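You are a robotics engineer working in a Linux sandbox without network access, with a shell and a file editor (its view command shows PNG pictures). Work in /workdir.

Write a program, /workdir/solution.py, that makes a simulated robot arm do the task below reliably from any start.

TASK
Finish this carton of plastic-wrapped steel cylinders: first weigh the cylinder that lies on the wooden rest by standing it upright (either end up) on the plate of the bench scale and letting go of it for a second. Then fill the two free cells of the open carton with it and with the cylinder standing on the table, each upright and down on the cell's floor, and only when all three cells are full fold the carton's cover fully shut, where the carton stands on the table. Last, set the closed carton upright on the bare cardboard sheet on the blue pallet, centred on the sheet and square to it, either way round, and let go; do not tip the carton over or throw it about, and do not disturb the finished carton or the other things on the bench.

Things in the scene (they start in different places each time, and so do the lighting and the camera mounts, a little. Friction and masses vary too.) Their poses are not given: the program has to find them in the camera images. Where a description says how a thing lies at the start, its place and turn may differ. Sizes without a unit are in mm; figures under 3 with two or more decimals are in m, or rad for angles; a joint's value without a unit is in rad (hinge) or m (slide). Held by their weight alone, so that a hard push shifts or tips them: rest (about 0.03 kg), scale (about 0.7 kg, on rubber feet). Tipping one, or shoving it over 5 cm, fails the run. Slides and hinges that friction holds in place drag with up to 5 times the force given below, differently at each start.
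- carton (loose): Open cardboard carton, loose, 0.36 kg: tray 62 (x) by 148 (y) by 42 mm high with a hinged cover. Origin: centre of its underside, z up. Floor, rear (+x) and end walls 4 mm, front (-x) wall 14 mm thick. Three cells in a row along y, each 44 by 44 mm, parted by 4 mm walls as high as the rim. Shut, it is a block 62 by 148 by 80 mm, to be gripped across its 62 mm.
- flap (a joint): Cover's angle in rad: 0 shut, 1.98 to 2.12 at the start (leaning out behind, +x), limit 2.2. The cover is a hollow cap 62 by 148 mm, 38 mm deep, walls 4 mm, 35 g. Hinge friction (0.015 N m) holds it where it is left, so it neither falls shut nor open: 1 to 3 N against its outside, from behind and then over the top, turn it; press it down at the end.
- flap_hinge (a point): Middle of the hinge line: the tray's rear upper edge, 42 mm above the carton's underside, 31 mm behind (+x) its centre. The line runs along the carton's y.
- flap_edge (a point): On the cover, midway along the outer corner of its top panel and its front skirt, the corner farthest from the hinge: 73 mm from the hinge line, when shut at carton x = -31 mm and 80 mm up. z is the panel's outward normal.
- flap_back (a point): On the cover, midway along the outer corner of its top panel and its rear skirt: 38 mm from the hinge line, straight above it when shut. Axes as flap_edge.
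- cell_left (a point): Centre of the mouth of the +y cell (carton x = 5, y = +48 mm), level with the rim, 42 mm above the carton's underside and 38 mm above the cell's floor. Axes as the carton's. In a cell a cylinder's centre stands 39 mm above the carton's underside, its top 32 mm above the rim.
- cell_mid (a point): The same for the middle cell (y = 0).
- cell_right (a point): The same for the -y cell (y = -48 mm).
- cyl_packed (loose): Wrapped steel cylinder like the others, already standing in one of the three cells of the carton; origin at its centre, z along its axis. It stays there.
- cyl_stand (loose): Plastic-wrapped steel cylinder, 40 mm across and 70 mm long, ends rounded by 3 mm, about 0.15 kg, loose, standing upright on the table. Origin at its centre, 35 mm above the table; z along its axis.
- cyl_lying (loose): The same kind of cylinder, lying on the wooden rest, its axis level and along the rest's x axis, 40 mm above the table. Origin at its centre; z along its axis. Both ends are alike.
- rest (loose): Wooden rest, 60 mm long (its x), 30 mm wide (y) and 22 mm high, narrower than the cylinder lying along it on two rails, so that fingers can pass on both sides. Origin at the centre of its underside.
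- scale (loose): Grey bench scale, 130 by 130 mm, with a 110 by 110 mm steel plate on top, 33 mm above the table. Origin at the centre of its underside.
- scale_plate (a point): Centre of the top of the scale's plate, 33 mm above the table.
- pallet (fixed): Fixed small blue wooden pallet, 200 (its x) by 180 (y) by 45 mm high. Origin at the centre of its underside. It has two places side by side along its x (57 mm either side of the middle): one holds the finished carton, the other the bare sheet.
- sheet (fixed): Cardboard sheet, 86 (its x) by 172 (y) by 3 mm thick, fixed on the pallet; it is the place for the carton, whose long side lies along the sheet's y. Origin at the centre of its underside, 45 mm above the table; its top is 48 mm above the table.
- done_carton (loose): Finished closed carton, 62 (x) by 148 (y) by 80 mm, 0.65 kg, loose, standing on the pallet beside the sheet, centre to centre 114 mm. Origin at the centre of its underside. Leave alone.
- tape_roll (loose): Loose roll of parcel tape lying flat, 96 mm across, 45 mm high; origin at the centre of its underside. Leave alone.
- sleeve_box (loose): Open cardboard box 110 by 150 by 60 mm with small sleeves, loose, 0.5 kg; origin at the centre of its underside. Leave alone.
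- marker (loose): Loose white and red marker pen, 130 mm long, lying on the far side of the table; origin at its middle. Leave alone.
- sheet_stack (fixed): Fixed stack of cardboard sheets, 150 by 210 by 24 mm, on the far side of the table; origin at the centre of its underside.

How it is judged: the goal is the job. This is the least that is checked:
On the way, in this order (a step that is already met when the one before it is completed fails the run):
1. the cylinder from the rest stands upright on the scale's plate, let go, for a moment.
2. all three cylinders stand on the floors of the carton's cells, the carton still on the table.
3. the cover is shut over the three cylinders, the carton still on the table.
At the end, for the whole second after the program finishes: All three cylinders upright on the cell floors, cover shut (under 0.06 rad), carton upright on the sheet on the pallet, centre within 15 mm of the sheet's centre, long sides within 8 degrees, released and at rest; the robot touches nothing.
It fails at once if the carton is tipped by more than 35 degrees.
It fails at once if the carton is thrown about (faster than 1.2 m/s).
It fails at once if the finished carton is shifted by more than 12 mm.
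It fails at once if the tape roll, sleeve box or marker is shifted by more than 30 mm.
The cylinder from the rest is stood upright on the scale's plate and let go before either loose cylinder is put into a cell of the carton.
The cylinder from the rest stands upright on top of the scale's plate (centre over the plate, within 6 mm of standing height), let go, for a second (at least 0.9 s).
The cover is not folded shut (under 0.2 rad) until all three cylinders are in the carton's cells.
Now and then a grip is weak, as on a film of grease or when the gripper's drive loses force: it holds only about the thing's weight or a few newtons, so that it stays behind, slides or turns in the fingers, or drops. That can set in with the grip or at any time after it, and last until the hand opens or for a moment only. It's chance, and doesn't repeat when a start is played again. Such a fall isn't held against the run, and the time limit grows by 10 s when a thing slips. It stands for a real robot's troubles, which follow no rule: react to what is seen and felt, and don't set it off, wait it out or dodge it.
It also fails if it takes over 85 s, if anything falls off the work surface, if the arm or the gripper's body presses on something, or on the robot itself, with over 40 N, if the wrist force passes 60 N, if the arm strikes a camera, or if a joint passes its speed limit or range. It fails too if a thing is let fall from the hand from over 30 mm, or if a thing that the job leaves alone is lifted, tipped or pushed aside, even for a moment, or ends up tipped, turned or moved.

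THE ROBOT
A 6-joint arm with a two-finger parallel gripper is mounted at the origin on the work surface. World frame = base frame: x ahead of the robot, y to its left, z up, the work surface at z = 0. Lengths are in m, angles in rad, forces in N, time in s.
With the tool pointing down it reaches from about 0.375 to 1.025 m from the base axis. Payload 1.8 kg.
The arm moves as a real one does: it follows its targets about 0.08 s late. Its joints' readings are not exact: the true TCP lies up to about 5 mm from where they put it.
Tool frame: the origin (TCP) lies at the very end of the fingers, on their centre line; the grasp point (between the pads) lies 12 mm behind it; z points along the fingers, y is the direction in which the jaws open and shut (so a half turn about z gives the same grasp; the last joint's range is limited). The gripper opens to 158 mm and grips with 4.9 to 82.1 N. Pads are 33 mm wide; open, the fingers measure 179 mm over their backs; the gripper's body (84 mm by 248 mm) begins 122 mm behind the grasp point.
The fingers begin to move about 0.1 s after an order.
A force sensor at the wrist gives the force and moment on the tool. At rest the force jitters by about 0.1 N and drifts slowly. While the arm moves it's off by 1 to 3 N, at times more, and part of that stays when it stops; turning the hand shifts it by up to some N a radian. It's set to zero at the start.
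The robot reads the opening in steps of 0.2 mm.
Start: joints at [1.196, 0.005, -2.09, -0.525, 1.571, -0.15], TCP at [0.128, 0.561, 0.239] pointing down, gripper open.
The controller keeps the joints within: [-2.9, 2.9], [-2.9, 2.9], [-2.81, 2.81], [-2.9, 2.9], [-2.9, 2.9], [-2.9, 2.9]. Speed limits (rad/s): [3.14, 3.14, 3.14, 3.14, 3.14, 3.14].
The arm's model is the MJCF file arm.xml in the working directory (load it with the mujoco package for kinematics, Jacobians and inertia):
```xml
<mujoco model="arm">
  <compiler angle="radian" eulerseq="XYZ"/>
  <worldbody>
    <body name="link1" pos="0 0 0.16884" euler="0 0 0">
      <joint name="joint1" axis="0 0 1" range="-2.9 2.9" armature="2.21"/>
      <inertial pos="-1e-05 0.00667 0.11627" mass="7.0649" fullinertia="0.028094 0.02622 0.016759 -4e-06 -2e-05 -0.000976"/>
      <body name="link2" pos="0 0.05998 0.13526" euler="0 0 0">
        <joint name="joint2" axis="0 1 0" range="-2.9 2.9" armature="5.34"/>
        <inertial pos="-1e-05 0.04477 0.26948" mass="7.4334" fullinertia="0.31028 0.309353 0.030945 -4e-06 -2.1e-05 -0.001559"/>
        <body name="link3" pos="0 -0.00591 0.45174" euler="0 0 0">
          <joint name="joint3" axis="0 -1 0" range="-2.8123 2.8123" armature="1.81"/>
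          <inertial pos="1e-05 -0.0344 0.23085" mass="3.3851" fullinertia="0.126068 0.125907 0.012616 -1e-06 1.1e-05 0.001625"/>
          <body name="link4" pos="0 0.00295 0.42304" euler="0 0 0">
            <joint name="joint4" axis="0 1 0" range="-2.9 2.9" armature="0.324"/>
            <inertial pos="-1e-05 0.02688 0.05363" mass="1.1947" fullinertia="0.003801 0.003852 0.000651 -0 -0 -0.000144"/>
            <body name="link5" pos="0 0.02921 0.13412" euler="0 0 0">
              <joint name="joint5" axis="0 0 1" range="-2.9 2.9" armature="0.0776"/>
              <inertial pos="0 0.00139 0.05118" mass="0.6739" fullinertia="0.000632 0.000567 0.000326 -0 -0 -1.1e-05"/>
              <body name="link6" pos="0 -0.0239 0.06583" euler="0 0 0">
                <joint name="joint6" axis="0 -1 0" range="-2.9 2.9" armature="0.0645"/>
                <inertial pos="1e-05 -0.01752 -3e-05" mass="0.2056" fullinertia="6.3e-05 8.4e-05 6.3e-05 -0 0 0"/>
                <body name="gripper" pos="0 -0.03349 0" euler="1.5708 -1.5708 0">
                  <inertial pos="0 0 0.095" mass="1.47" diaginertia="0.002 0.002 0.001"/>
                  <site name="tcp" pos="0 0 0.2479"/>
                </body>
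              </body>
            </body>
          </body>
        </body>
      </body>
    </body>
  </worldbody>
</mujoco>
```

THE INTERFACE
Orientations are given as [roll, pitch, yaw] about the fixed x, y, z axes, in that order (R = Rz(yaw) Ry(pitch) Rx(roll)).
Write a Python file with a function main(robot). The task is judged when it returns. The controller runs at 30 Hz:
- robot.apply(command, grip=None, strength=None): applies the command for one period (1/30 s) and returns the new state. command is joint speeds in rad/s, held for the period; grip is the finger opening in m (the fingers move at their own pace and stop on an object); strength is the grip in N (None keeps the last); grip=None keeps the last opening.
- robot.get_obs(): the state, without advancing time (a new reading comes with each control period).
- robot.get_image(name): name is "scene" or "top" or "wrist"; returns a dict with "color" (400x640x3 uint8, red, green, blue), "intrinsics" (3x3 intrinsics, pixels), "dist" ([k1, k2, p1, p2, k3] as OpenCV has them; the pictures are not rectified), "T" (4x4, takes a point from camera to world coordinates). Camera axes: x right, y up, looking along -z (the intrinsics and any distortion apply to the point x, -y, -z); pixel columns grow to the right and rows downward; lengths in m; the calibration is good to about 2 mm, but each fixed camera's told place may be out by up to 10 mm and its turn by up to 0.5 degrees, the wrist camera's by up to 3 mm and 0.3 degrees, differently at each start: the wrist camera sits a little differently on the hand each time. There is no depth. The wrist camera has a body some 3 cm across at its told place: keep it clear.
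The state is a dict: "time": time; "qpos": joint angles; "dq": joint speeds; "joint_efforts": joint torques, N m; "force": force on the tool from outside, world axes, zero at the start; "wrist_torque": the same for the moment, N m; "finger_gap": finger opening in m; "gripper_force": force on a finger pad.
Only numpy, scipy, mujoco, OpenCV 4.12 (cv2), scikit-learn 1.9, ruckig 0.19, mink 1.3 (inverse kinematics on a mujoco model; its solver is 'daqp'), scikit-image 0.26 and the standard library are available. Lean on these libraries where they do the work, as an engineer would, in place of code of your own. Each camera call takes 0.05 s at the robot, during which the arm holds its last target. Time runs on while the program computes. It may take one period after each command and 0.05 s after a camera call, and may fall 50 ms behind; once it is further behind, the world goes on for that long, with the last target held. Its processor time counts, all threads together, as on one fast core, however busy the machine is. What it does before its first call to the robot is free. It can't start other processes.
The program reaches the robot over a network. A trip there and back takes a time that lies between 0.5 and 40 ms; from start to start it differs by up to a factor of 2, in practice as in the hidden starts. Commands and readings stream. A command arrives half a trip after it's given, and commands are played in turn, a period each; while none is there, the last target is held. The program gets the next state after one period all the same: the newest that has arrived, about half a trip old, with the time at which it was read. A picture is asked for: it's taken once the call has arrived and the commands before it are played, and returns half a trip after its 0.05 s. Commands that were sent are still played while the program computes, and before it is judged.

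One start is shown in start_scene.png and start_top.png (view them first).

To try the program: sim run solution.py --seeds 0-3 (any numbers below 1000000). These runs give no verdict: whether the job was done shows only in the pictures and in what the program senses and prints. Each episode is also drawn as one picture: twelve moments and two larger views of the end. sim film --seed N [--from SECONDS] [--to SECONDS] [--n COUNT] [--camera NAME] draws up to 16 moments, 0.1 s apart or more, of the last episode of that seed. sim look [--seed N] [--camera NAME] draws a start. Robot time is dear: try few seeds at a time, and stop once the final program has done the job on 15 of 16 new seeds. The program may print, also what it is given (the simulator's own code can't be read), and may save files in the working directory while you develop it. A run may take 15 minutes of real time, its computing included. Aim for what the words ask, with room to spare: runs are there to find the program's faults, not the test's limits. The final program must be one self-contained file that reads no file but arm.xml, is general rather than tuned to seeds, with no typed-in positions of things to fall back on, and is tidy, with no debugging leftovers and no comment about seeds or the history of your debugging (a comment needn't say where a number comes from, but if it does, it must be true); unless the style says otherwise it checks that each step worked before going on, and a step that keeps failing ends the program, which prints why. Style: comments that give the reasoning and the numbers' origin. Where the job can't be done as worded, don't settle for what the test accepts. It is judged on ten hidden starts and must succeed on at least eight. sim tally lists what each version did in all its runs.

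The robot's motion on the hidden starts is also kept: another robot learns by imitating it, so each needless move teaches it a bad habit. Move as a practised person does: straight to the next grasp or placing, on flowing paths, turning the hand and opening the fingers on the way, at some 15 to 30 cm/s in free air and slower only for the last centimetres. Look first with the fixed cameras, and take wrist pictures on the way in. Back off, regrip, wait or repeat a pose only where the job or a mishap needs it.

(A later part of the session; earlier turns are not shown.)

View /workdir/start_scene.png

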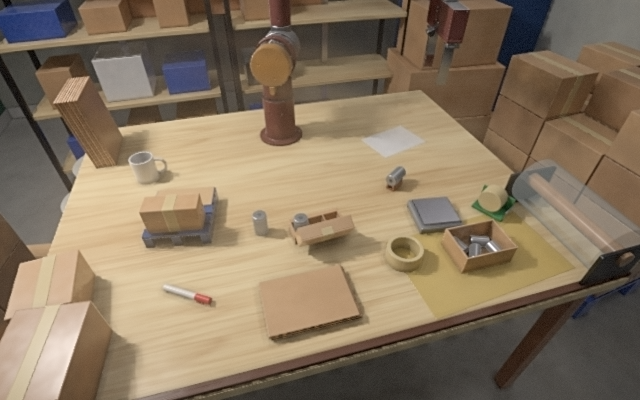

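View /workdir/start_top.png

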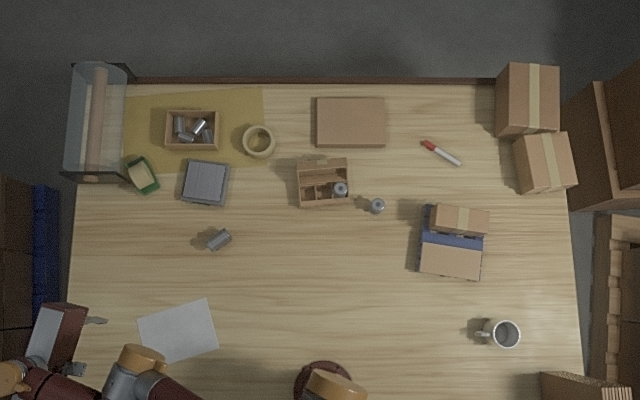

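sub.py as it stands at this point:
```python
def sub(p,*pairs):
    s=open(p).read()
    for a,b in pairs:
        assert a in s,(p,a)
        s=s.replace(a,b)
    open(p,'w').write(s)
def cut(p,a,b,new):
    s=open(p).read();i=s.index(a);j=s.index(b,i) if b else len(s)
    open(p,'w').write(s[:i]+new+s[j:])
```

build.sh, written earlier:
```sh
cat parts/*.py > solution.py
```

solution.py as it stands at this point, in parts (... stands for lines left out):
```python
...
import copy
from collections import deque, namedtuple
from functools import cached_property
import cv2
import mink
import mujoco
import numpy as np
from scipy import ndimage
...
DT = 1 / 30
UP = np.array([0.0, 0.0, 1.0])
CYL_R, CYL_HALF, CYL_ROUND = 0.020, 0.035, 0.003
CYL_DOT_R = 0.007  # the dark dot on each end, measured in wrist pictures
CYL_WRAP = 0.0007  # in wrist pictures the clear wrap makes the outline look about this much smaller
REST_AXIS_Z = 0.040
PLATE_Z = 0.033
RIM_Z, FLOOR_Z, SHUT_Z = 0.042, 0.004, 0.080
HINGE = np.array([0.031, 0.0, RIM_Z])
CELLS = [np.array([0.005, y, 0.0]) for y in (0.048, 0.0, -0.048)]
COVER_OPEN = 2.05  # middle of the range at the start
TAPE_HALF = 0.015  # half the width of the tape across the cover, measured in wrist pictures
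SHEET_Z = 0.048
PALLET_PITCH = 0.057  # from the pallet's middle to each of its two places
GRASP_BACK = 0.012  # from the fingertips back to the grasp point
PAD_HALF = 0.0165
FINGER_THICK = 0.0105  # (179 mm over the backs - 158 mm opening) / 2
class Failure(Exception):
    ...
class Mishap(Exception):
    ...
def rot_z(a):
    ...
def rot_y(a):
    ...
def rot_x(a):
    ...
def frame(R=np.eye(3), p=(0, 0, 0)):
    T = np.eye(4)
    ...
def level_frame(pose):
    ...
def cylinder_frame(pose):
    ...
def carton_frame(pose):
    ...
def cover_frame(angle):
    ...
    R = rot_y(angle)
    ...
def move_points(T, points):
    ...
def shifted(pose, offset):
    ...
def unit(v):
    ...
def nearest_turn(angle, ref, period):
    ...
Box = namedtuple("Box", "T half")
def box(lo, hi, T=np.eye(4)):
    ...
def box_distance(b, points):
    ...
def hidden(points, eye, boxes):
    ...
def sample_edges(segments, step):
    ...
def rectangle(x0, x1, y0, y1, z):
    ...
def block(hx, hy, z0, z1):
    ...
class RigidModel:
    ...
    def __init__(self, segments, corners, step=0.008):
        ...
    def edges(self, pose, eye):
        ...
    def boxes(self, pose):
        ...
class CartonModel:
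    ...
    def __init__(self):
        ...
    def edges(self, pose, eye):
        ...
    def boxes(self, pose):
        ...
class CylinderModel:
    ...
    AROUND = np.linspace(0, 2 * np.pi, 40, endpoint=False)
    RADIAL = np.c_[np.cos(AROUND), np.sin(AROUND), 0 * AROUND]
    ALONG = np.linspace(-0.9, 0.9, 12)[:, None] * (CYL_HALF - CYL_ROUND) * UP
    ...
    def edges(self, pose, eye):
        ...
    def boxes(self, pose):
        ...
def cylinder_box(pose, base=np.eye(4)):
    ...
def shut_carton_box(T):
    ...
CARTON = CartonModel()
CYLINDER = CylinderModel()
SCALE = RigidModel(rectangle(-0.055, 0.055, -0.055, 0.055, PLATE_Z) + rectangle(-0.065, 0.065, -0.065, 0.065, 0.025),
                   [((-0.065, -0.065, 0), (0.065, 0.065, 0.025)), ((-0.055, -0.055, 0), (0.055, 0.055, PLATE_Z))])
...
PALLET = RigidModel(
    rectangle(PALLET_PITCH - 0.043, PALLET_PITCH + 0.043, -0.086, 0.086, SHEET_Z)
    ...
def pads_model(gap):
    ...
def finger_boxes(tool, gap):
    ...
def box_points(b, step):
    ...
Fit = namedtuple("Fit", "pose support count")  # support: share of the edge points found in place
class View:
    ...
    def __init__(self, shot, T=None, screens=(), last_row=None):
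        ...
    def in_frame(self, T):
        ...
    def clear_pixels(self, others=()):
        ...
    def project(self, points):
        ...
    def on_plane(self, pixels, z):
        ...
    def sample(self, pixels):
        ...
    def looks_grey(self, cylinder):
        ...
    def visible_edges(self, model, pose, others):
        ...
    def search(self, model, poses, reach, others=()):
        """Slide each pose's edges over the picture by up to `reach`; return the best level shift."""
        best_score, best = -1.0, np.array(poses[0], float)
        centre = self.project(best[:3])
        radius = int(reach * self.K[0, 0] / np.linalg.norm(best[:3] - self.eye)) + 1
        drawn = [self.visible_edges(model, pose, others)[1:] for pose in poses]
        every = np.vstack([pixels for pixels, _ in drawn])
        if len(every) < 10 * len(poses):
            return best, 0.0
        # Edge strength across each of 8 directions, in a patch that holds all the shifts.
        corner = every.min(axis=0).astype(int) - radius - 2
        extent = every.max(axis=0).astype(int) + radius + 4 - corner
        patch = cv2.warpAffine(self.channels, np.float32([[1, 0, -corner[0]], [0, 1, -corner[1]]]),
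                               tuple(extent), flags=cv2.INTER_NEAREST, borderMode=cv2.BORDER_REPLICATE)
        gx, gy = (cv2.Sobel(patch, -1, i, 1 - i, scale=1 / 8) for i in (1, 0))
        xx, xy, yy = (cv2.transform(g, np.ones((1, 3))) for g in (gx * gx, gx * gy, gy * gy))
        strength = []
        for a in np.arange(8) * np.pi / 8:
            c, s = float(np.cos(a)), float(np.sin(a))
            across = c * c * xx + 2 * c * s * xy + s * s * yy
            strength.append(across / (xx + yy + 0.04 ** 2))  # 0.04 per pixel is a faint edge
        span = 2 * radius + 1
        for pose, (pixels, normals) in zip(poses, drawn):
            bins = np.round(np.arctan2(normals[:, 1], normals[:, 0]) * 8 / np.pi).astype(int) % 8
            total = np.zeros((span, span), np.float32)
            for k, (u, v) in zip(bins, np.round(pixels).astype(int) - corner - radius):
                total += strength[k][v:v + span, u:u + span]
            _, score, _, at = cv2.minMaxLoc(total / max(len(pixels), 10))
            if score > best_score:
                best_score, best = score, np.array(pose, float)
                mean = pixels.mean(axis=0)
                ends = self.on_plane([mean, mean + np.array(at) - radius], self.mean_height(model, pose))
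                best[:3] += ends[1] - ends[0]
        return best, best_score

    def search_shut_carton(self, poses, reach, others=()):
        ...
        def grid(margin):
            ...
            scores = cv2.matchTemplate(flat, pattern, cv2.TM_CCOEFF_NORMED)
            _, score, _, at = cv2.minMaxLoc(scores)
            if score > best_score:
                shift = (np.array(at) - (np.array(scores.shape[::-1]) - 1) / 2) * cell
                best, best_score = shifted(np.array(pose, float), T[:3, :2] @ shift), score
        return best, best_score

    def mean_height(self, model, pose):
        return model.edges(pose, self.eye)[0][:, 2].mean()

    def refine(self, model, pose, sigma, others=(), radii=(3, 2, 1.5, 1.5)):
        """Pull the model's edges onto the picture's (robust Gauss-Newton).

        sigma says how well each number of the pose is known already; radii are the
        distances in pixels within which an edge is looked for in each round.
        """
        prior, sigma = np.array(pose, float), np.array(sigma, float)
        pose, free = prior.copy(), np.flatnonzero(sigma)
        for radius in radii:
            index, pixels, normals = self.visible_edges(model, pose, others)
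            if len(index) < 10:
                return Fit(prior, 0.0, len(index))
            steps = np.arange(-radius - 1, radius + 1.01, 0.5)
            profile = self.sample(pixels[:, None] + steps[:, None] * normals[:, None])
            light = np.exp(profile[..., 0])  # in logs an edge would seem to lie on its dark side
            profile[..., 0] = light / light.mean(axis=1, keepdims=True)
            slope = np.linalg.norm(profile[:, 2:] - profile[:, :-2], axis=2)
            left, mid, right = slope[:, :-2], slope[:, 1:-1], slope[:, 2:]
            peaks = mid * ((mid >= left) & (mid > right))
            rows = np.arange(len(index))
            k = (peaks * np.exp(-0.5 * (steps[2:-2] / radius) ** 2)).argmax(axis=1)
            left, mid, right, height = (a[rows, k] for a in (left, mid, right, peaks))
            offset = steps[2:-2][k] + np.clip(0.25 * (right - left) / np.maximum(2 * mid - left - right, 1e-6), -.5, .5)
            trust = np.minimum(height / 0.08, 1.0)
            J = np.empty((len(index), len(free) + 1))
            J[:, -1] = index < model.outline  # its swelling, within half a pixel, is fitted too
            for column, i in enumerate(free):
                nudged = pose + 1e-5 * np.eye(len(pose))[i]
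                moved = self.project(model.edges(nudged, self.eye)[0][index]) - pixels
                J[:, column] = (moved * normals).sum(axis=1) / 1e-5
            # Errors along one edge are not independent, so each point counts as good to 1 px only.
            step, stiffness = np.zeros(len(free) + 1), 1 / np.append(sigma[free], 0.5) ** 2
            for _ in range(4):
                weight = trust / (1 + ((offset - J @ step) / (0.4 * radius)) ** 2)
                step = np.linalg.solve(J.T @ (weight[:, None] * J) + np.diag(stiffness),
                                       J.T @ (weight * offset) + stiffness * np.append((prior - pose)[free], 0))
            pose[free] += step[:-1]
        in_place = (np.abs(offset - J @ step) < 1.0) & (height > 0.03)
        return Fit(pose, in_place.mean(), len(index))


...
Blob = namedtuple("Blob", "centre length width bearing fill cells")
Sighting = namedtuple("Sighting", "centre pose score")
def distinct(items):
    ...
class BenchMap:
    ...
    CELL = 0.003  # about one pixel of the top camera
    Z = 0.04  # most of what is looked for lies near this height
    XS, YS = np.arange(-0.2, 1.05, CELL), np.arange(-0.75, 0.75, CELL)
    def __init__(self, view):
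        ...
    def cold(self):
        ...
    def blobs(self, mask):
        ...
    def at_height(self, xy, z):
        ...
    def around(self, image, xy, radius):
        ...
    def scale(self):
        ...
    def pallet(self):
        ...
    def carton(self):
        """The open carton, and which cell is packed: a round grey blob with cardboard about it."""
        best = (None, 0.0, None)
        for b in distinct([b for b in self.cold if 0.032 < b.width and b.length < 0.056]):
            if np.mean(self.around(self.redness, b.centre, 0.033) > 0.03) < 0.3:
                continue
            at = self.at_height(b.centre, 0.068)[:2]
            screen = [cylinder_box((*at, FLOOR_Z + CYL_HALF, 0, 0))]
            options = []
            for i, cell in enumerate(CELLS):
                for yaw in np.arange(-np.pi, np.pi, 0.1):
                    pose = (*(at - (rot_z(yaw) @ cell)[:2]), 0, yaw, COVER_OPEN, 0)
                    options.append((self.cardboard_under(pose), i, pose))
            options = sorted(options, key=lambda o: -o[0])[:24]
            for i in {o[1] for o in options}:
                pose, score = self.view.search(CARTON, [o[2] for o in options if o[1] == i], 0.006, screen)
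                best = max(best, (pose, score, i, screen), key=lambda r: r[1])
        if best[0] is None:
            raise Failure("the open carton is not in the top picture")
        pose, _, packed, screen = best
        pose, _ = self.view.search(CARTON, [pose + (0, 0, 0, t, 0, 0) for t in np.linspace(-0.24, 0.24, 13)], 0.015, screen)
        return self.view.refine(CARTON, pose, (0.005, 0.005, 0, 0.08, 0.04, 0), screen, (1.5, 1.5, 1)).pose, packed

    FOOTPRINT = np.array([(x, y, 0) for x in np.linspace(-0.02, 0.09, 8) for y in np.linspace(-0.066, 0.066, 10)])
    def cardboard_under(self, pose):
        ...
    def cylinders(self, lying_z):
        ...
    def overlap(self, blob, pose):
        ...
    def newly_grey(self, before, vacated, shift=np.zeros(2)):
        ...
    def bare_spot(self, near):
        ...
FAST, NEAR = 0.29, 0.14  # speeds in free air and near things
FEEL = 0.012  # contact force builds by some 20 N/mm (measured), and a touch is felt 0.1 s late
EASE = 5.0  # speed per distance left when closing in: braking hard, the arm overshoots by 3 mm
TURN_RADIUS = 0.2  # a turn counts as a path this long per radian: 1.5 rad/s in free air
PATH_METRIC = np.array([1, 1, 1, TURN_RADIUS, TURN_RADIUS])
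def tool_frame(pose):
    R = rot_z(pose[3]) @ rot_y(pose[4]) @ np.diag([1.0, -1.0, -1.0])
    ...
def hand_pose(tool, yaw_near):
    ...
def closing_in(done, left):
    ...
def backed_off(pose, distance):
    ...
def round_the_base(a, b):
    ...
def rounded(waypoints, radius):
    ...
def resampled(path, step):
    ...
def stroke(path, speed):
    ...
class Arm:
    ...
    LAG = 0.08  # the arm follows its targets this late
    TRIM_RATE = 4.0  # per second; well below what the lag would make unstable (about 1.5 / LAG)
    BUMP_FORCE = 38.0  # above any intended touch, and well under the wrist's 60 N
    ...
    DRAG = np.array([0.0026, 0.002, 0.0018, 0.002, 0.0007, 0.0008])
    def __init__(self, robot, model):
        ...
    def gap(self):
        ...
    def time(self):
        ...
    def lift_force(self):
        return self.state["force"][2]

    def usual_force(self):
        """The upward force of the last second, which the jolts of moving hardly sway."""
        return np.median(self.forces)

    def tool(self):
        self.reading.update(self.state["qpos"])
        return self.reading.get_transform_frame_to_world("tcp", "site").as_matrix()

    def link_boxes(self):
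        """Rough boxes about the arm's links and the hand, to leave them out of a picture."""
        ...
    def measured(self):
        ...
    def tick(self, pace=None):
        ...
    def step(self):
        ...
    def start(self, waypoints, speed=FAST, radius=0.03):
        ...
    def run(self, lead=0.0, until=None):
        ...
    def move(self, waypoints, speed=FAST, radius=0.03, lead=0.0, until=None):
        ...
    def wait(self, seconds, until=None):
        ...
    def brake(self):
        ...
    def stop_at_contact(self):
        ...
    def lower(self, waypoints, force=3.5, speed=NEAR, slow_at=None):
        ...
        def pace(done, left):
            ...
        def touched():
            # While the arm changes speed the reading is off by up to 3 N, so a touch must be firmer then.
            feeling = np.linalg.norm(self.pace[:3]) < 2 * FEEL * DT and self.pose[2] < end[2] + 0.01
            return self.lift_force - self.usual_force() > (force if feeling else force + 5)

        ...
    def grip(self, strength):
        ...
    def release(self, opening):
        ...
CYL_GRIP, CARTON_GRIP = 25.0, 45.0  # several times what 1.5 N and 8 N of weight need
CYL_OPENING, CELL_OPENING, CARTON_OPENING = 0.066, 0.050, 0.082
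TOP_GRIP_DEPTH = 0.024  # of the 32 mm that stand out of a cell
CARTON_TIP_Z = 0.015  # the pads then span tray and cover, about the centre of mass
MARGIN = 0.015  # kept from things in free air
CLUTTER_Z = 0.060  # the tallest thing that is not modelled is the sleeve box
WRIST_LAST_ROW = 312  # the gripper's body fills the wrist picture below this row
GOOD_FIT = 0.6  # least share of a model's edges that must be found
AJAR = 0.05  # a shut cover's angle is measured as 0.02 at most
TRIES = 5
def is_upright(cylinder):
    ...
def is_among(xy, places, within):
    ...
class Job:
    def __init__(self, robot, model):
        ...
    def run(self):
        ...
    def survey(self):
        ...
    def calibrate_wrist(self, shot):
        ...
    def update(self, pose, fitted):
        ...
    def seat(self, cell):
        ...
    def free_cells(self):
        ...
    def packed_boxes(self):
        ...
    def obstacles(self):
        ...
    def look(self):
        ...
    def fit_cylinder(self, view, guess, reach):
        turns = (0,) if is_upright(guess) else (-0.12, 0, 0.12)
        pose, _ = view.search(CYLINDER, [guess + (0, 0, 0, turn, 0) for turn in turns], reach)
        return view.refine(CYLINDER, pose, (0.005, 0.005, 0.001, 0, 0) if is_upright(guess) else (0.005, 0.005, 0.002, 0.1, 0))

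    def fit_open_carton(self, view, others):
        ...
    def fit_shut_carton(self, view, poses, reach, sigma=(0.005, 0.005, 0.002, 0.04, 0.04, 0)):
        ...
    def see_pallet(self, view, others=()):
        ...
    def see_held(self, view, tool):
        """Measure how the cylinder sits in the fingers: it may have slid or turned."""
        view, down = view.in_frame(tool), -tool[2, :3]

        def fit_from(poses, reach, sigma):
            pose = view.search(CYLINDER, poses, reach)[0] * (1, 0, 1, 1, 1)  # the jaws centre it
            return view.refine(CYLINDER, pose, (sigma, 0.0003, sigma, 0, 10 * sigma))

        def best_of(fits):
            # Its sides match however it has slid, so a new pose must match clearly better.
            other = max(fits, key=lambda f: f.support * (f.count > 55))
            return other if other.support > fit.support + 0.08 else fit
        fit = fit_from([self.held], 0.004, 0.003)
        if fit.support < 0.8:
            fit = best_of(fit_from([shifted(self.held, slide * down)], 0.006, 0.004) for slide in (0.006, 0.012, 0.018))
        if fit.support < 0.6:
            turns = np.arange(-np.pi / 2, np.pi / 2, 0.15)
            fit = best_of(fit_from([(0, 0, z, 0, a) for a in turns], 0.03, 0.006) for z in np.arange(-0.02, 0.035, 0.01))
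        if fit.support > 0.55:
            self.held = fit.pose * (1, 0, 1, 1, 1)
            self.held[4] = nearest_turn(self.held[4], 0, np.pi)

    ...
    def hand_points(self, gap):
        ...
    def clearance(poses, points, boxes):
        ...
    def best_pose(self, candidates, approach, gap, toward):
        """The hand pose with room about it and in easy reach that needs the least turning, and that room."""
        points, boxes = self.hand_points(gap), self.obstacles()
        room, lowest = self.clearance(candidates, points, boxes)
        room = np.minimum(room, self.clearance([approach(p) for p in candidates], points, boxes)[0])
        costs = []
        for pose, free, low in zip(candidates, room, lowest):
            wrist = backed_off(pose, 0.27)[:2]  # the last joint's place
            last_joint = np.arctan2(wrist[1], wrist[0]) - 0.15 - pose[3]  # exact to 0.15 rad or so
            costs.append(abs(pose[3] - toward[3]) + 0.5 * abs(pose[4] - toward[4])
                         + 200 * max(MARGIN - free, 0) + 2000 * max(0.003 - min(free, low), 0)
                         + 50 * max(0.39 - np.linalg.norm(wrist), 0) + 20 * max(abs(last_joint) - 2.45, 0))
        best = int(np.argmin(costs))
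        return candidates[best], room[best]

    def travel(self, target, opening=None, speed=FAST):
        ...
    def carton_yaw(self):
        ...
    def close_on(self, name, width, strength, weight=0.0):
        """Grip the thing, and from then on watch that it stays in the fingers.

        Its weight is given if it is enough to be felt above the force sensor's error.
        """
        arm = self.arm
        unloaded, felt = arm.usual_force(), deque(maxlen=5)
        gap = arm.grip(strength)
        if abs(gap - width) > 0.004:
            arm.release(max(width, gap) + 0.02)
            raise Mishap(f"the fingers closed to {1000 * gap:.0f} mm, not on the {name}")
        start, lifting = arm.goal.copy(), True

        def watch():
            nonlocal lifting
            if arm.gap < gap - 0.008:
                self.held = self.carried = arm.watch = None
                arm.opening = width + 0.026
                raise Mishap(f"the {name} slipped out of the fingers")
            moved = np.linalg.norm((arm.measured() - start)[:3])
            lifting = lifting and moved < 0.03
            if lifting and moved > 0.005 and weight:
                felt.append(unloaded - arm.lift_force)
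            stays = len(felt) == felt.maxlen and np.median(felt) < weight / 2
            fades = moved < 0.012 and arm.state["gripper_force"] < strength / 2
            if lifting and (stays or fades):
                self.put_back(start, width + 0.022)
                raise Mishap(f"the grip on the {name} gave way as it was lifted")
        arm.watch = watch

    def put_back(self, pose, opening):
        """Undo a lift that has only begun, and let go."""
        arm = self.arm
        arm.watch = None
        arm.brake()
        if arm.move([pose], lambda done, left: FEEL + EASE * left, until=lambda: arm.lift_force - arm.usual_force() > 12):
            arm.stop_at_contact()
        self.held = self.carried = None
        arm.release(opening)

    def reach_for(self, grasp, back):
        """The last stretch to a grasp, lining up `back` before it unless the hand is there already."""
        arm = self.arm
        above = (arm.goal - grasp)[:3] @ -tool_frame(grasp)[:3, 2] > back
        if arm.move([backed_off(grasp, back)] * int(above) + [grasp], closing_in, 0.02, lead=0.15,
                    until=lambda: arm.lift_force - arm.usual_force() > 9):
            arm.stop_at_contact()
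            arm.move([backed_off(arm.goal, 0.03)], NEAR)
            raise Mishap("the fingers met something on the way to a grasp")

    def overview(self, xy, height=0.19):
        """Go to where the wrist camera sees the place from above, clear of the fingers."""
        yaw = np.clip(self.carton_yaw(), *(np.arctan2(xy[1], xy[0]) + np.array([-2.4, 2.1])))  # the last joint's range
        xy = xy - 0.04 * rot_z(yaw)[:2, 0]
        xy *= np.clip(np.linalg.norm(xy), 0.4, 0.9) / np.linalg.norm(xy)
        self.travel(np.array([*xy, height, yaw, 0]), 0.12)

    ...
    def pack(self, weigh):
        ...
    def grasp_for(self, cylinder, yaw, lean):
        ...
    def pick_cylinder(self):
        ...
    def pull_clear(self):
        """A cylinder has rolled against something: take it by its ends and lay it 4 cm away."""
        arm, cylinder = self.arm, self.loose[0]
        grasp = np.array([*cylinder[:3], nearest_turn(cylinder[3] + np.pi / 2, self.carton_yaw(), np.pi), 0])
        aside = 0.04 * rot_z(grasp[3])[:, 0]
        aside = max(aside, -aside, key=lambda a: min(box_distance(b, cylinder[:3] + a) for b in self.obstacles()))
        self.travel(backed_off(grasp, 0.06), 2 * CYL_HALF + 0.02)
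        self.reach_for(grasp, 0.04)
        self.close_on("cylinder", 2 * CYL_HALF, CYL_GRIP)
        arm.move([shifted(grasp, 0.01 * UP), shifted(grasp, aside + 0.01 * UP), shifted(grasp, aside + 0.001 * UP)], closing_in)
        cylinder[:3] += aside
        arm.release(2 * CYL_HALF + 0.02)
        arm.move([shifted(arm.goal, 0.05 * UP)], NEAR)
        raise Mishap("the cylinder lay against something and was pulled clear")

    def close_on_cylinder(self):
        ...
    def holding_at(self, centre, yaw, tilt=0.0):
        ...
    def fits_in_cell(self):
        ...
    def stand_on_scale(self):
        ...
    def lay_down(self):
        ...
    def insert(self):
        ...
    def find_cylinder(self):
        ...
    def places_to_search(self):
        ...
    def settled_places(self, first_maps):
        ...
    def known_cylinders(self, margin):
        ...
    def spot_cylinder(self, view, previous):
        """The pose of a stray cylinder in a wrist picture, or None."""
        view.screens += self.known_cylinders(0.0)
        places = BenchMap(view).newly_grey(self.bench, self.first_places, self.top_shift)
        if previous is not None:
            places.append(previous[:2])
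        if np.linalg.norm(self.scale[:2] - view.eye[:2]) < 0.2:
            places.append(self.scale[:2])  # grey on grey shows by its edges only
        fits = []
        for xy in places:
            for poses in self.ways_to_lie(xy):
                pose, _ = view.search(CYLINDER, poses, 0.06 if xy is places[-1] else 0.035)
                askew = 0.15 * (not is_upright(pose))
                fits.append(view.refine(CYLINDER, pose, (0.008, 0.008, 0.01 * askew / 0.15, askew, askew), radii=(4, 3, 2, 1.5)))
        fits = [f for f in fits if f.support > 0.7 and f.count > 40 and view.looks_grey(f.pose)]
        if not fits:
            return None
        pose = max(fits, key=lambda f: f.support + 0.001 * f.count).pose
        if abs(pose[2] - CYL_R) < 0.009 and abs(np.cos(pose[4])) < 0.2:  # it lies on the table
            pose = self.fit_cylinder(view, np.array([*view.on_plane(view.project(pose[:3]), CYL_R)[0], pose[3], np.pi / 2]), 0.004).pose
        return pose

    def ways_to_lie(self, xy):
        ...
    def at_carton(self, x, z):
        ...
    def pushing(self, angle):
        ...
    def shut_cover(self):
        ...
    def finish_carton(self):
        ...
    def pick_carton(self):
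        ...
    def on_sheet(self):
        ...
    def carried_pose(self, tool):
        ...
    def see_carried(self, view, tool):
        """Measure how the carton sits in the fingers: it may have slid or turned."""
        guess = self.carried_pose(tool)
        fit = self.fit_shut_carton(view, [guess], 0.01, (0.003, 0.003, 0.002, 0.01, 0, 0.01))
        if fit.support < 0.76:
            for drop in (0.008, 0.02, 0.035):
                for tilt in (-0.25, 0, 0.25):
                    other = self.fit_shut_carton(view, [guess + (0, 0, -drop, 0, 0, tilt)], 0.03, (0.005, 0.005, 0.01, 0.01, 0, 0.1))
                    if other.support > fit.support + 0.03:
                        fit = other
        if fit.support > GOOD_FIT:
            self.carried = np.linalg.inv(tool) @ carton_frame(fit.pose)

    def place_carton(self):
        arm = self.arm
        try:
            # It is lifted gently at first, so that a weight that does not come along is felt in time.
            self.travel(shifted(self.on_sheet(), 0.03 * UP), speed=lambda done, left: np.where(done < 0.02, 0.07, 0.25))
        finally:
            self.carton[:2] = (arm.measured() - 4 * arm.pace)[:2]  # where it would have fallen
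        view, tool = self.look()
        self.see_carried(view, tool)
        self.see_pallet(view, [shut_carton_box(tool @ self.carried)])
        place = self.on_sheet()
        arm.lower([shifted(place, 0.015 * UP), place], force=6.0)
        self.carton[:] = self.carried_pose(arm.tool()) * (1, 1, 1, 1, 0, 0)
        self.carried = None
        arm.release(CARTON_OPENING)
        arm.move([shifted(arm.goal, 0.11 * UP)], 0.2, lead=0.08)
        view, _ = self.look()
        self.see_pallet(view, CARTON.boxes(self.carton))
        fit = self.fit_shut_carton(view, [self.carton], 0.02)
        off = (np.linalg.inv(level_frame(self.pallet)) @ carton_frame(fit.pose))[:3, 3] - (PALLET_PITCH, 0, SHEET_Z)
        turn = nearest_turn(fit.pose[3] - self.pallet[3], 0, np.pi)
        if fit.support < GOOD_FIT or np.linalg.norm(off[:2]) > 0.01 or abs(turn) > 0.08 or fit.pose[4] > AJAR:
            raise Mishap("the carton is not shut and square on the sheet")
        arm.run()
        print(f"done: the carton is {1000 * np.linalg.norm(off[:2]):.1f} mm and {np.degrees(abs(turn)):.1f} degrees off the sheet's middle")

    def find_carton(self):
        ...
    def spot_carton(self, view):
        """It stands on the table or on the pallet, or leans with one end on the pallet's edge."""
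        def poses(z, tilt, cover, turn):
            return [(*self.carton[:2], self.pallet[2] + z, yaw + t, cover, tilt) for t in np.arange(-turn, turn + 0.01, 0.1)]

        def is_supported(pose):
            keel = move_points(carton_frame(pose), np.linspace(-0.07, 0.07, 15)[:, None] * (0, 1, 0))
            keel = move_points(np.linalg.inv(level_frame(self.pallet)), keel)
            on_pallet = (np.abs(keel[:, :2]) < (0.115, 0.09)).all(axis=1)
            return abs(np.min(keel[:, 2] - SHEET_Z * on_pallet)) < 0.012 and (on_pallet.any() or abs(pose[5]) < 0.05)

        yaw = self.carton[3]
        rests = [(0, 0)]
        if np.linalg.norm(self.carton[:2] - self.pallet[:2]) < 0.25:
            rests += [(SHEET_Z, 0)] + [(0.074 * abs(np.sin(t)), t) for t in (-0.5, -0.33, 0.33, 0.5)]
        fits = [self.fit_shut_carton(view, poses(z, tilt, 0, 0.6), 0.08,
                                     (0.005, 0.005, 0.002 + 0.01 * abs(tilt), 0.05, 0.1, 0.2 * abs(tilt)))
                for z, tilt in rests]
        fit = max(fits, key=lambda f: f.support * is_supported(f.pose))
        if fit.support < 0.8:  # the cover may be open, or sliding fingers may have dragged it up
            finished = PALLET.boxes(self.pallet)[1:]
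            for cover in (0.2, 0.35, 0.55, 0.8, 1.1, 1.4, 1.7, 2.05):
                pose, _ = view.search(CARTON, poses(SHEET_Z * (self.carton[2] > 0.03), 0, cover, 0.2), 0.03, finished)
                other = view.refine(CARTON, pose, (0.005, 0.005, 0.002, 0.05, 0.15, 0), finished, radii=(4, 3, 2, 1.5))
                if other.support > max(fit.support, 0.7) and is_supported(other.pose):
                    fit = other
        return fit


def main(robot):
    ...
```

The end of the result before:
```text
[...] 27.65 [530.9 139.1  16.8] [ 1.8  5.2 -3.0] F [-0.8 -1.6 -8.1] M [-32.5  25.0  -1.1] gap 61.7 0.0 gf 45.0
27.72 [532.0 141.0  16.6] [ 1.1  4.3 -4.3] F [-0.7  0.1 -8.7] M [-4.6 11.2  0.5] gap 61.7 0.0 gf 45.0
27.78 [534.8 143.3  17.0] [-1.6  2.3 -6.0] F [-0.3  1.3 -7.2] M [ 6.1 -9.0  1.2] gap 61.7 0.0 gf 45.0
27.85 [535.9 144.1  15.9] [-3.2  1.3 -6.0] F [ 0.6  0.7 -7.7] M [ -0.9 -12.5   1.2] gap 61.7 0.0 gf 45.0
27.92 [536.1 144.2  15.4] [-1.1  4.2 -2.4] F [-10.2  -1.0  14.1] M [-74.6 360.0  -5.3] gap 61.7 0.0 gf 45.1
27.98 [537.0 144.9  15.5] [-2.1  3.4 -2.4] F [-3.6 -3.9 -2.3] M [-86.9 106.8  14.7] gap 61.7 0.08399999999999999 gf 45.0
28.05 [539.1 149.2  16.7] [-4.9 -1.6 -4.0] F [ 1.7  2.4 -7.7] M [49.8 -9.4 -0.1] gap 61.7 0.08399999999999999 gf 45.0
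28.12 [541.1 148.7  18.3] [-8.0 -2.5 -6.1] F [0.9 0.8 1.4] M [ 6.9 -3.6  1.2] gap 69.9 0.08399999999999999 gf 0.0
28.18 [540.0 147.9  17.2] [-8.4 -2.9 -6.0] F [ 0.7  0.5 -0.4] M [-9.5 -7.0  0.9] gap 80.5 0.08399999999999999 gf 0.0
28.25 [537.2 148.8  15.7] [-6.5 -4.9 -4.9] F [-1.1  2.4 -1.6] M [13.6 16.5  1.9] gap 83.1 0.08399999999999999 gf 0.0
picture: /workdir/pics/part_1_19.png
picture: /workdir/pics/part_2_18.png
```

```bash
cd /workdir && cat > t3.py <<'E'
import pickle,glob
from solution import *
m=mujoco.MjModel.from_xml_path('arm.xml');d=mujoco.MjData(m)
def fk(q):
  d.qpos[:]=q;mujoco.mj_kinematics(m,d);return d.site_xpos[0]*1000
ng=0
for f in sorted(glob.glob('data/run*')):
  S=pickle.load(open(f,'rb'))['states']; i=0
  while i<len(S):
    c,g,o=S[i]
    if g==0 and o['gripper_force']>20 and o['finger_gap']>.03:
      F=45 if o['finger_gap']>.05 and o['finger_gap']<.066 else 25; p0=fk(o['qpos']).copy(); j=i; ng+=1; out=[]
      while j<len(S) and S[j][1]==0:
        if j>i+1 and S[j][2]['gripper_force']<.8*F and S[j][2]['finger_gap']>.03: out.append(f"{j-i}:{np.linalg.norm(fk(S[j][2]['qpos'])-p0):.0f}mm:{S[j][2]['gripper_force']:.0f}")
        j+=1
      if out: print(f[-10:-4],f"t={o['time']:.1f} F{F} len {j-i}",' '.join(out[:14]))
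      i=j
    i+=1
print(ng)
E
python t3.py
```

View /workdir/pics/part_1_19.png

View /workdir/pics/part_2_18.png

```text
014.93 t=4.8 F25 len 90 7:0mm:19 8:0mm:18 9:2mm:18
538.71 t=4.6 F25 len 87 7:0mm:8 8:0mm:6 9:1mm:5 10:4mm:5
538.71 t=35.7 F45 len 39 20:30mm:36 21:31mm:24
974.17 t=15.4 F25 len 16 6:0mm:13 7:1mm:10 8:1mm:9 9:3mm:9 10:5mm:9 11:8mm:9 12:12mm:9 13:16mm:9 14:22mm:11
203.51 t=9.1 F25 len 85 56:132mm:19 57:132mm:11
215.31 t=26.2 F25 len 109 6:2mm:15 7:2mm:14 8:4mm:14 9:6mm:14 10:8mm:14 11:11mm:14 12:16mm:14 13:21mm:14 14:27mm:14 15:34mm:14
219.72 t=15.4 F25 len 141 6:1mm:9 7:3mm:7 8:4mm:6 9:5mm:6 10:7mm:6 11:8mm:6 12:11mm:6 13:16mm:6
534.67 t=4.0 F25 len 29 7:0mm:8 8:1mm:5 9:2mm:4
674.90 t=24.1 F45 len 16 3:0mm:5 4:0mm:5 5:0mm:5 6:0mm:5 7:0mm:5 8:0mm:5 9:0mm:5 10:0mm:5 11:0mm:5 12:0mm:5 13:0mm:5 14:0mm:5 15:0mm:5
687.29 t=25.0 F45 len 106 33:121mm:5 34:127mm:5 35:133mm:5 36:140mm:5 37:146mm:5 38:154mm:5 39:161mm:5 40:168mm:5 41:176mm:5 42:183mm:5 43:191mm:5 44:198mm:5 45:206mm:5 46:214mm:5
960.04 t=24.1 F45 len 16 3:0mm:5 4:0mm:5 5:0mm:5 6:0mm:5 7:0mm:5 8:0mm:5 9:0mm:5 10:0mm:5 11:0mm:5 12:0mm:5 13:0mm:5 14:0mm:5 15:0mm:5
308.74 t=4.2 F25 len 26 6:0mm:8 7:0mm:4 8:1mm:4 9:2mm:4
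308.74 t=27.1 F45 len 27 6:0mm:25 7:1mm:20 8:1mm:18
495.49 t=29.5 F45 len 119 21:43mm:32
122
```

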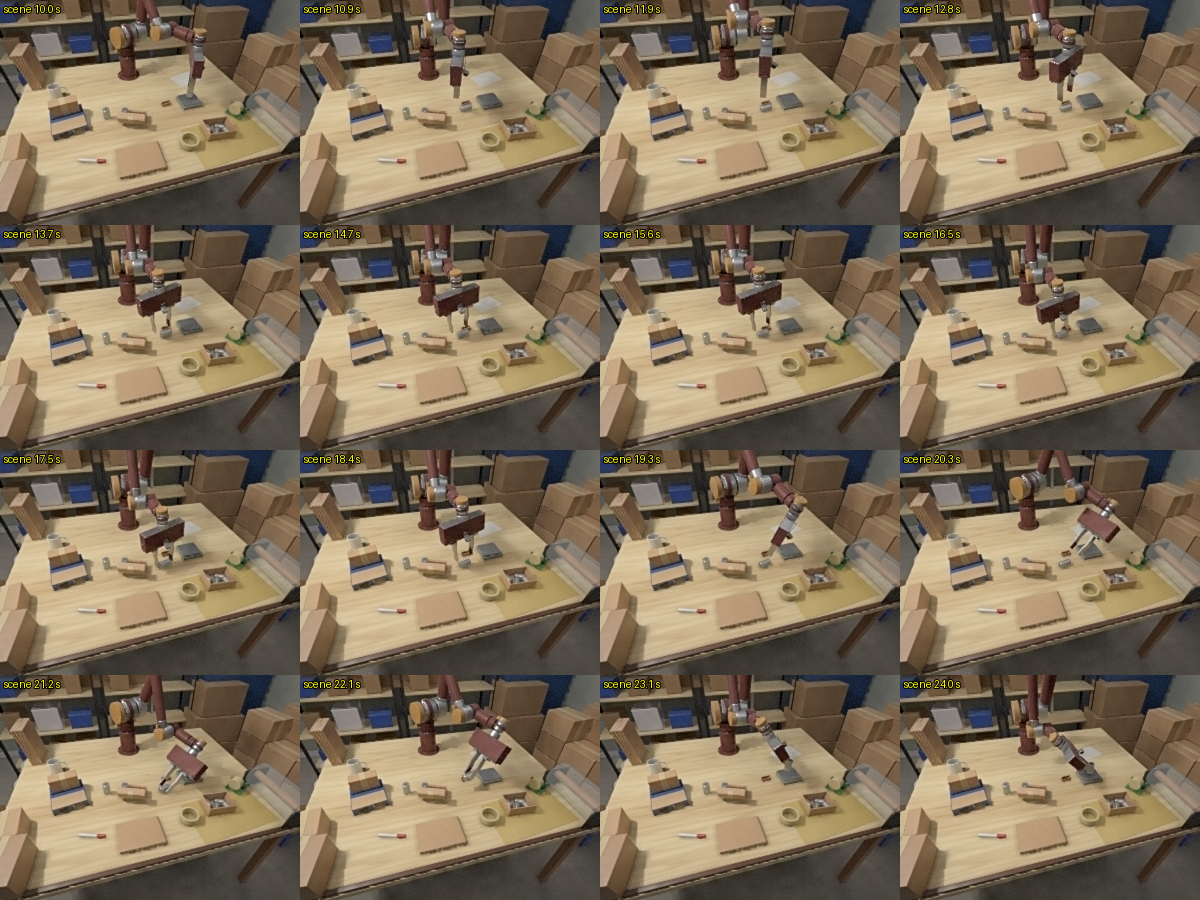

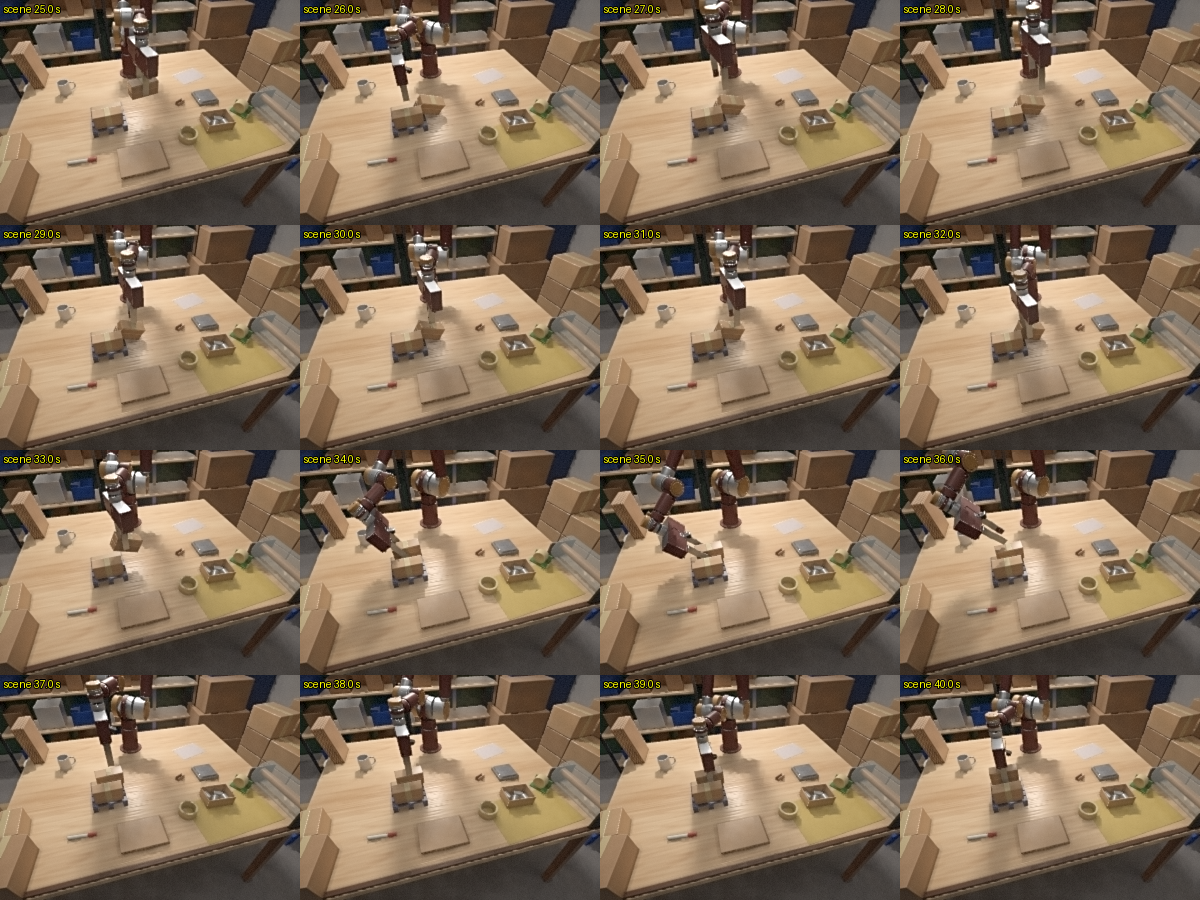

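```bash
cd /workdir && python - <<'E'
from sub import sub,cut
sub('parts/f_job.py',
("unloaded, felt = arm.usual_force(), deque(maxlen=5)","unloaded, felt, pinch = arm.usual_force(), deque(maxlen=5), deque([strength], maxlen=5)"),
("""            stays = len(felt) == felt.maxlen and np.median(felt) < weight / 2
            fades = moved < 0.012 and arm.state["gripper_force"] < strength / 2
""","""            pinch.append(arm.state["gripper_force"])
            stays = len(felt) == felt.maxlen and np.median(felt) < weight / 2
            # Five readings in a row: in a shorter dip the hand moves too little for anything to slide.
            fades = moved < 0.015 and max(pinch) < strength / 2
"""),
("""        if arm.move([pose], lambda done, left: FEEL + EASE * left, until=lambda: arm.lift_force - arm.usual_force() > 12):
""","""        if arm.move([pose], lambda done, left: FEEL + EASE * left, until=lambda: arm.push() > 6):
"""),
("""        if arm.move([backed_off(grasp, back)] * int(above) + [grasp], closing_in, 0.02, lead=0.15,
                    until=lambda: arm.lift_force - arm.usual_force() > 9):
""","""        waypoints = [backed_off(grasp, back), grasp] if above else [grasp]
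        if arm.move(waypoints, closing_in, 0.02, lead=0.15, until=lambda: arm.push() > 9):  # thrice the sensor's error
"""),
("""        return view.refine(CYLINDER, pose, (0.005, 0.005, 0.001, 0, 0) if is_upright(guess) else (0.005, 0.005, 0.002, 0.1, 0))
""","""        sigma = (0.005, 0.005, 0.001, 0, 0) if is_upright(guess) else (0.005, 0.005, 0.002, 0.1, 0)
        return view.refine(CYLINDER, pose, sigma)
"""),
("""            fit = best_of(fit_from([shifted(self.held, slide * down)], 0.006, 0.004) for slide in (0.006, 0.012, 0.018))
""","""            slid = [shifted(self.held, slide * down) for slide in (0.006, 0.012, 0.018)]
            fit = best_of(fit_from([pose], 0.006, 0.004) for pose in slid)
"""),
("""            turns = np.arange(-np.pi / 2, np.pi / 2, 0.15)
            fit = best_of(fit_from([(0, 0, z, 0, a) for a in turns], 0.03, 0.006) for z in np.arange(-0.02, 0.035, 0.01))
""","""            turns, depths = np.arange(-np.pi / 2, np.pi / 2, 0.15), np.arange(-0.02, 0.035, 0.01)
            fit = best_of(fit_from([(0, 0, z, 0, a) for a in turns], 0.03, 0.006) for z in depths)
"""),
("""        arm.move([shifted(grasp, 0.01 * UP), shifted(grasp, aside + 0.01 * UP), shifted(grasp, aside + 0.001 * UP)], closing_in)
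""","""        arm.move([shifted(grasp, hop) for hop in (0.01 * UP, aside + 0.01 * UP, aside + 0.001 * UP)], closing_in)
"""),
("""                askew = 0.15 * (not is_upright(pose))
                fits.append(view.refine(CYLINDER, pose, (0.008, 0.008, 0.01 * askew / 0.15, askew, askew), radii=(4, 3, 2, 1.5)))
""","""                sigma = (0.008, 0.008, 0, 0, 0) if is_upright(pose) else (0.008, 0.008, 0.01, 0.15, 0.15)
                fits.append(view.refine(CYLINDER, pose, sigma, radii=WIDE_RADII))
"""),
("""            pose = self.fit_cylinder(view, np.array([*view.on_plane(view.project(pose[:3]), CYL_R)[0], pose[3], np.pi / 2]), 0.004).pose
""","""            centre = view.on_plane(view.project(pose[:3]), CYL_R)[0]
            pose = self.fit_cylinder(view, np.array([*centre, pose[3], np.pi / 2]), 0.004).pose
"""),
("""                    other = self.fit_shut_carton(view, [guess + (0, 0, -drop, 0, 0, tilt)], 0.03, (0.005, 0.005, 0.01, 0.01, 0, 0.1))
""","""                    slid = guess + (0, 0, -drop, 0, 0, tilt)
                    other = self.fit_shut_carton(view, [slid], 0.03, (0.005, 0.005, 0.01, 0.01, 0, 0.1))
"""),
("""        print(f"done: the carton is {1000 * np.linalg.norm(off[:2]):.1f} mm and {np.degrees(abs(turn)):.1f} degrees off the sheet's middle")
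""","""        print(f"done: the carton is {1000 * miss:.1f} mm and {np.degrees(turn):.1f} degrees off the sheet's middle")
"""),
("""        turn = nearest_turn(fit.pose[3] - self.pallet[3], 0, np.pi)
        if fit.support < GOOD_FIT or np.linalg.norm(off[:2]) > 0.01 or abs(turn) > 0.08 or fit.pose[4] > AJAR:
""","""        miss, turn = np.linalg.norm(off[:2]), abs(nearest_turn(fit.pose[3] - self.pallet[3], 0, np.pi))
        # At most two thirds of the 15 mm and 8 degrees allowed, as the measurement has its own error.
        if fit.support < GOOD_FIT or miss > 0.01 or turn > 0.08 or fit.pose[4] > AJAR:
"""),
("""            return [(*self.carton[:2], self.pallet[2] + z, yaw + t, cover, tilt) for t in np.arange(-turn, turn + 0.01, 0.1)]
""","""            yaws = self.carton[3] + np.arange(-turn, turn + 0.01, 0.1)
            return [(*self.carton[:2], self.pallet[2] + z, yaw, cover, tilt) for yaw in yaws]
"""),
("        yaw = self.carton[3]\n        rests","        rests"),
("finished, radii=(4, 3, 2, 1.5))","finished, WIDE_RADII)"),
("TRIES = 5\n","WIDE_RADII = (4, 3, 2, 1.5)  # pixels searched for an edge when the first guess is rough\nTRIES = 5\n"),
("""            costs.append(abs(pose[3]""","""            # Turning costs 1 a radian; too little room or reach costs far more, and a collision most.
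            costs.append(abs(pose[3]"""),
("""            self.travel(shifted(self.on_sheet(), 0.03 * UP), speed=lambda done, left: np.where(done < 0.02, 0.07, 0.25))
""","""            above = shifted(self.on_sheet(), 0.03 * UP)
            self.travel(above, speed=lambda done, left: np.where(done < 0.02, 0.07, 0.25))
"""),
("""        yaw = np.clip(self.carton_yaw(), *(np.arctan2(xy[1], xy[0]) + np.array([-2.4, 2.1])))  # the last joint's range
""","""        bearing = np.arctan2(xy[1], xy[0])
        yaw = np.clip(self.carton_yaw(), bearing - 2.4, bearing + 2.1)  # within the last joint's range
"""),
)
sub('parts/e_arm.py',
("""    def tool(self):""",'''    def push(self):
        """How much harder than usual something pushes the hand up."""
        return self.lift_force - self.usual_force()

    def tool(self):'''),
("return self.lift_force - self.usual_force() > (force","return self.push() > (force"))
sub('parts/c_view.py',
("""    def mean_height(self, model, pose):
        return model.edges(pose, self.eye)[0][:, 2].mean()

""",""),
("""                mean = pixels.mean(axis=0)
                ends = self.on_plane([mean, mean + np.array(at) - radius], self.mean_height(model, pose))
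""","""                mean, height = pixels.mean(axis=0), model.edges(pose, self.eye)[0][:, 2].mean()
                ends = self.on_plane([mean, mean + np.array(at) - radius], height)
"""),
("        centre = self.project(best[:3])\n",""),
("""            offset = steps[2:-2][k] + np.clip(0.25 * (right - left) / np.maximum(2 * mid - left - right, 1e-6), -.5, .5)
""","""            vertex = 0.25 * (right - left) / np.maximum(2 * mid - left - right, 1e-6)  # of a parabola through the three
            offset = steps[2:-2][k] + np.clip(vertex, -0.5, 0.5)
"""))
sub('parts/d_survey.py',
("""        pose, _ = self.view.search(CARTON, [pose + (0, 0, 0, t, 0, 0) for t in np.linspace(-0.24, 0.24, 13)], 0.015, screen)
""","""        turned = [pose + (0, 0, 0, t, 0, 0) for t in np.linspace(-0.24, 0.24, 13)]
        pose, _ = self.view.search(CARTON, turned, 0.015, screen)
"""))
E
sh build.sh; awk 'length>120{print FILENAME": "FNR": "length": "$0}' solution.py; python -m pyflakes solution.py 2>&1 | head; python - <<'E'
import re,ast
s=open('/workdir/solution.py').read();t=ast.parse(s)
names=set()
for n in ast.walk(t):
    if isinstance(n,(ast.FunctionDef,ast.ClassDef)): names.add(n.name)
    if isinstance(n,ast.Name) and isinstance(n.ctx,ast.Store): names.add(n.id)
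    if isinstance(n,ast.Attribute) and isinstance(n.ctx,ast.Store): names.add(n.attr)
print([n for n in names if len(re.findall(r'\b'+n+r'\b',s))<2])
for f in ast.walk(t):
    if isinstance(f,ast.FunctionDef):
        st={n.id for n in ast.walk(f) if isinstance(n,ast.Name) and isinstance(n.ctx,ast.Store)}|{a.arg for a in f.args.args}
        ld={n.id for n in ast.walk(f) if isinstance(n,ast.Name) and isinstance(n.ctx,ast.Load)}
        u=st-ld-{'_','self'}
        if u: print(f.name,u)
E
python tmock.py data/run_1799218688.35.pkl | cut -c1-150; grep -n -i "seed\|debug\|TODO" solution.py; wc -l solution.py
```

```text
solution.py: 1417: 122:                 places += BenchMap(View(self.robot.get_image(name), screens=screens)).newly_grey(first, self.first_places)
['main']
closing_in {'done'}
edges {'eye'}
edges {'eye'}
boxes {'pose'}
pace {'done'}
pc -> Mishap the cylinder lay against something and was pulled clear [t=6.9 cpu 0.3]
ld -> Mishap the cylinder had turned in the fingers and was laid down [t=4.6 cpu 0.2]
fc -> Failure the cylinder is nowhere to be seen [t=6.9 cpu 1.7]
sc -> [array([0.42013985, 0.29570168, 0.03120938, 2.26820758, 1.50618558]), None, array([0.56611939, 0.20255357, 0.068     , 0.        , 0.        ]),
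fk -> None [t=4.5 cpu 0.8]
fk2 -> Failure the carton is not to be seen standing upright [t=4.5 cpu 2.3]
9.6 s: the cover did not come down on the tray
13.7 s: the grip on the carton gave way as it was lifted
15.5 s: the grip on the carton gave way as it was lifted
17.3 s: the grip on the carton gave way as it was lifted
19.1 s: the grip on the carton gave way as it was lifted
fin -> Failure no success in 5 tries at shutting the carton and setting it on the sheet [t=19.2 cpu 1.4]
9.6 s: the cylinder did not stay upright on the scale
19.5 s: the cylinder did not stay upright on the scale
29.4 s: the cylinder did not stay upright on the scale
39.3 s: the cylinder did not stay upright on the scale
49.2 s: the cylinder did not stay upright on the scale
pk -> Failure no success in 5 tries at packing a cylinder [t=49.4 cpu 10.8]
1645 solution.py
```

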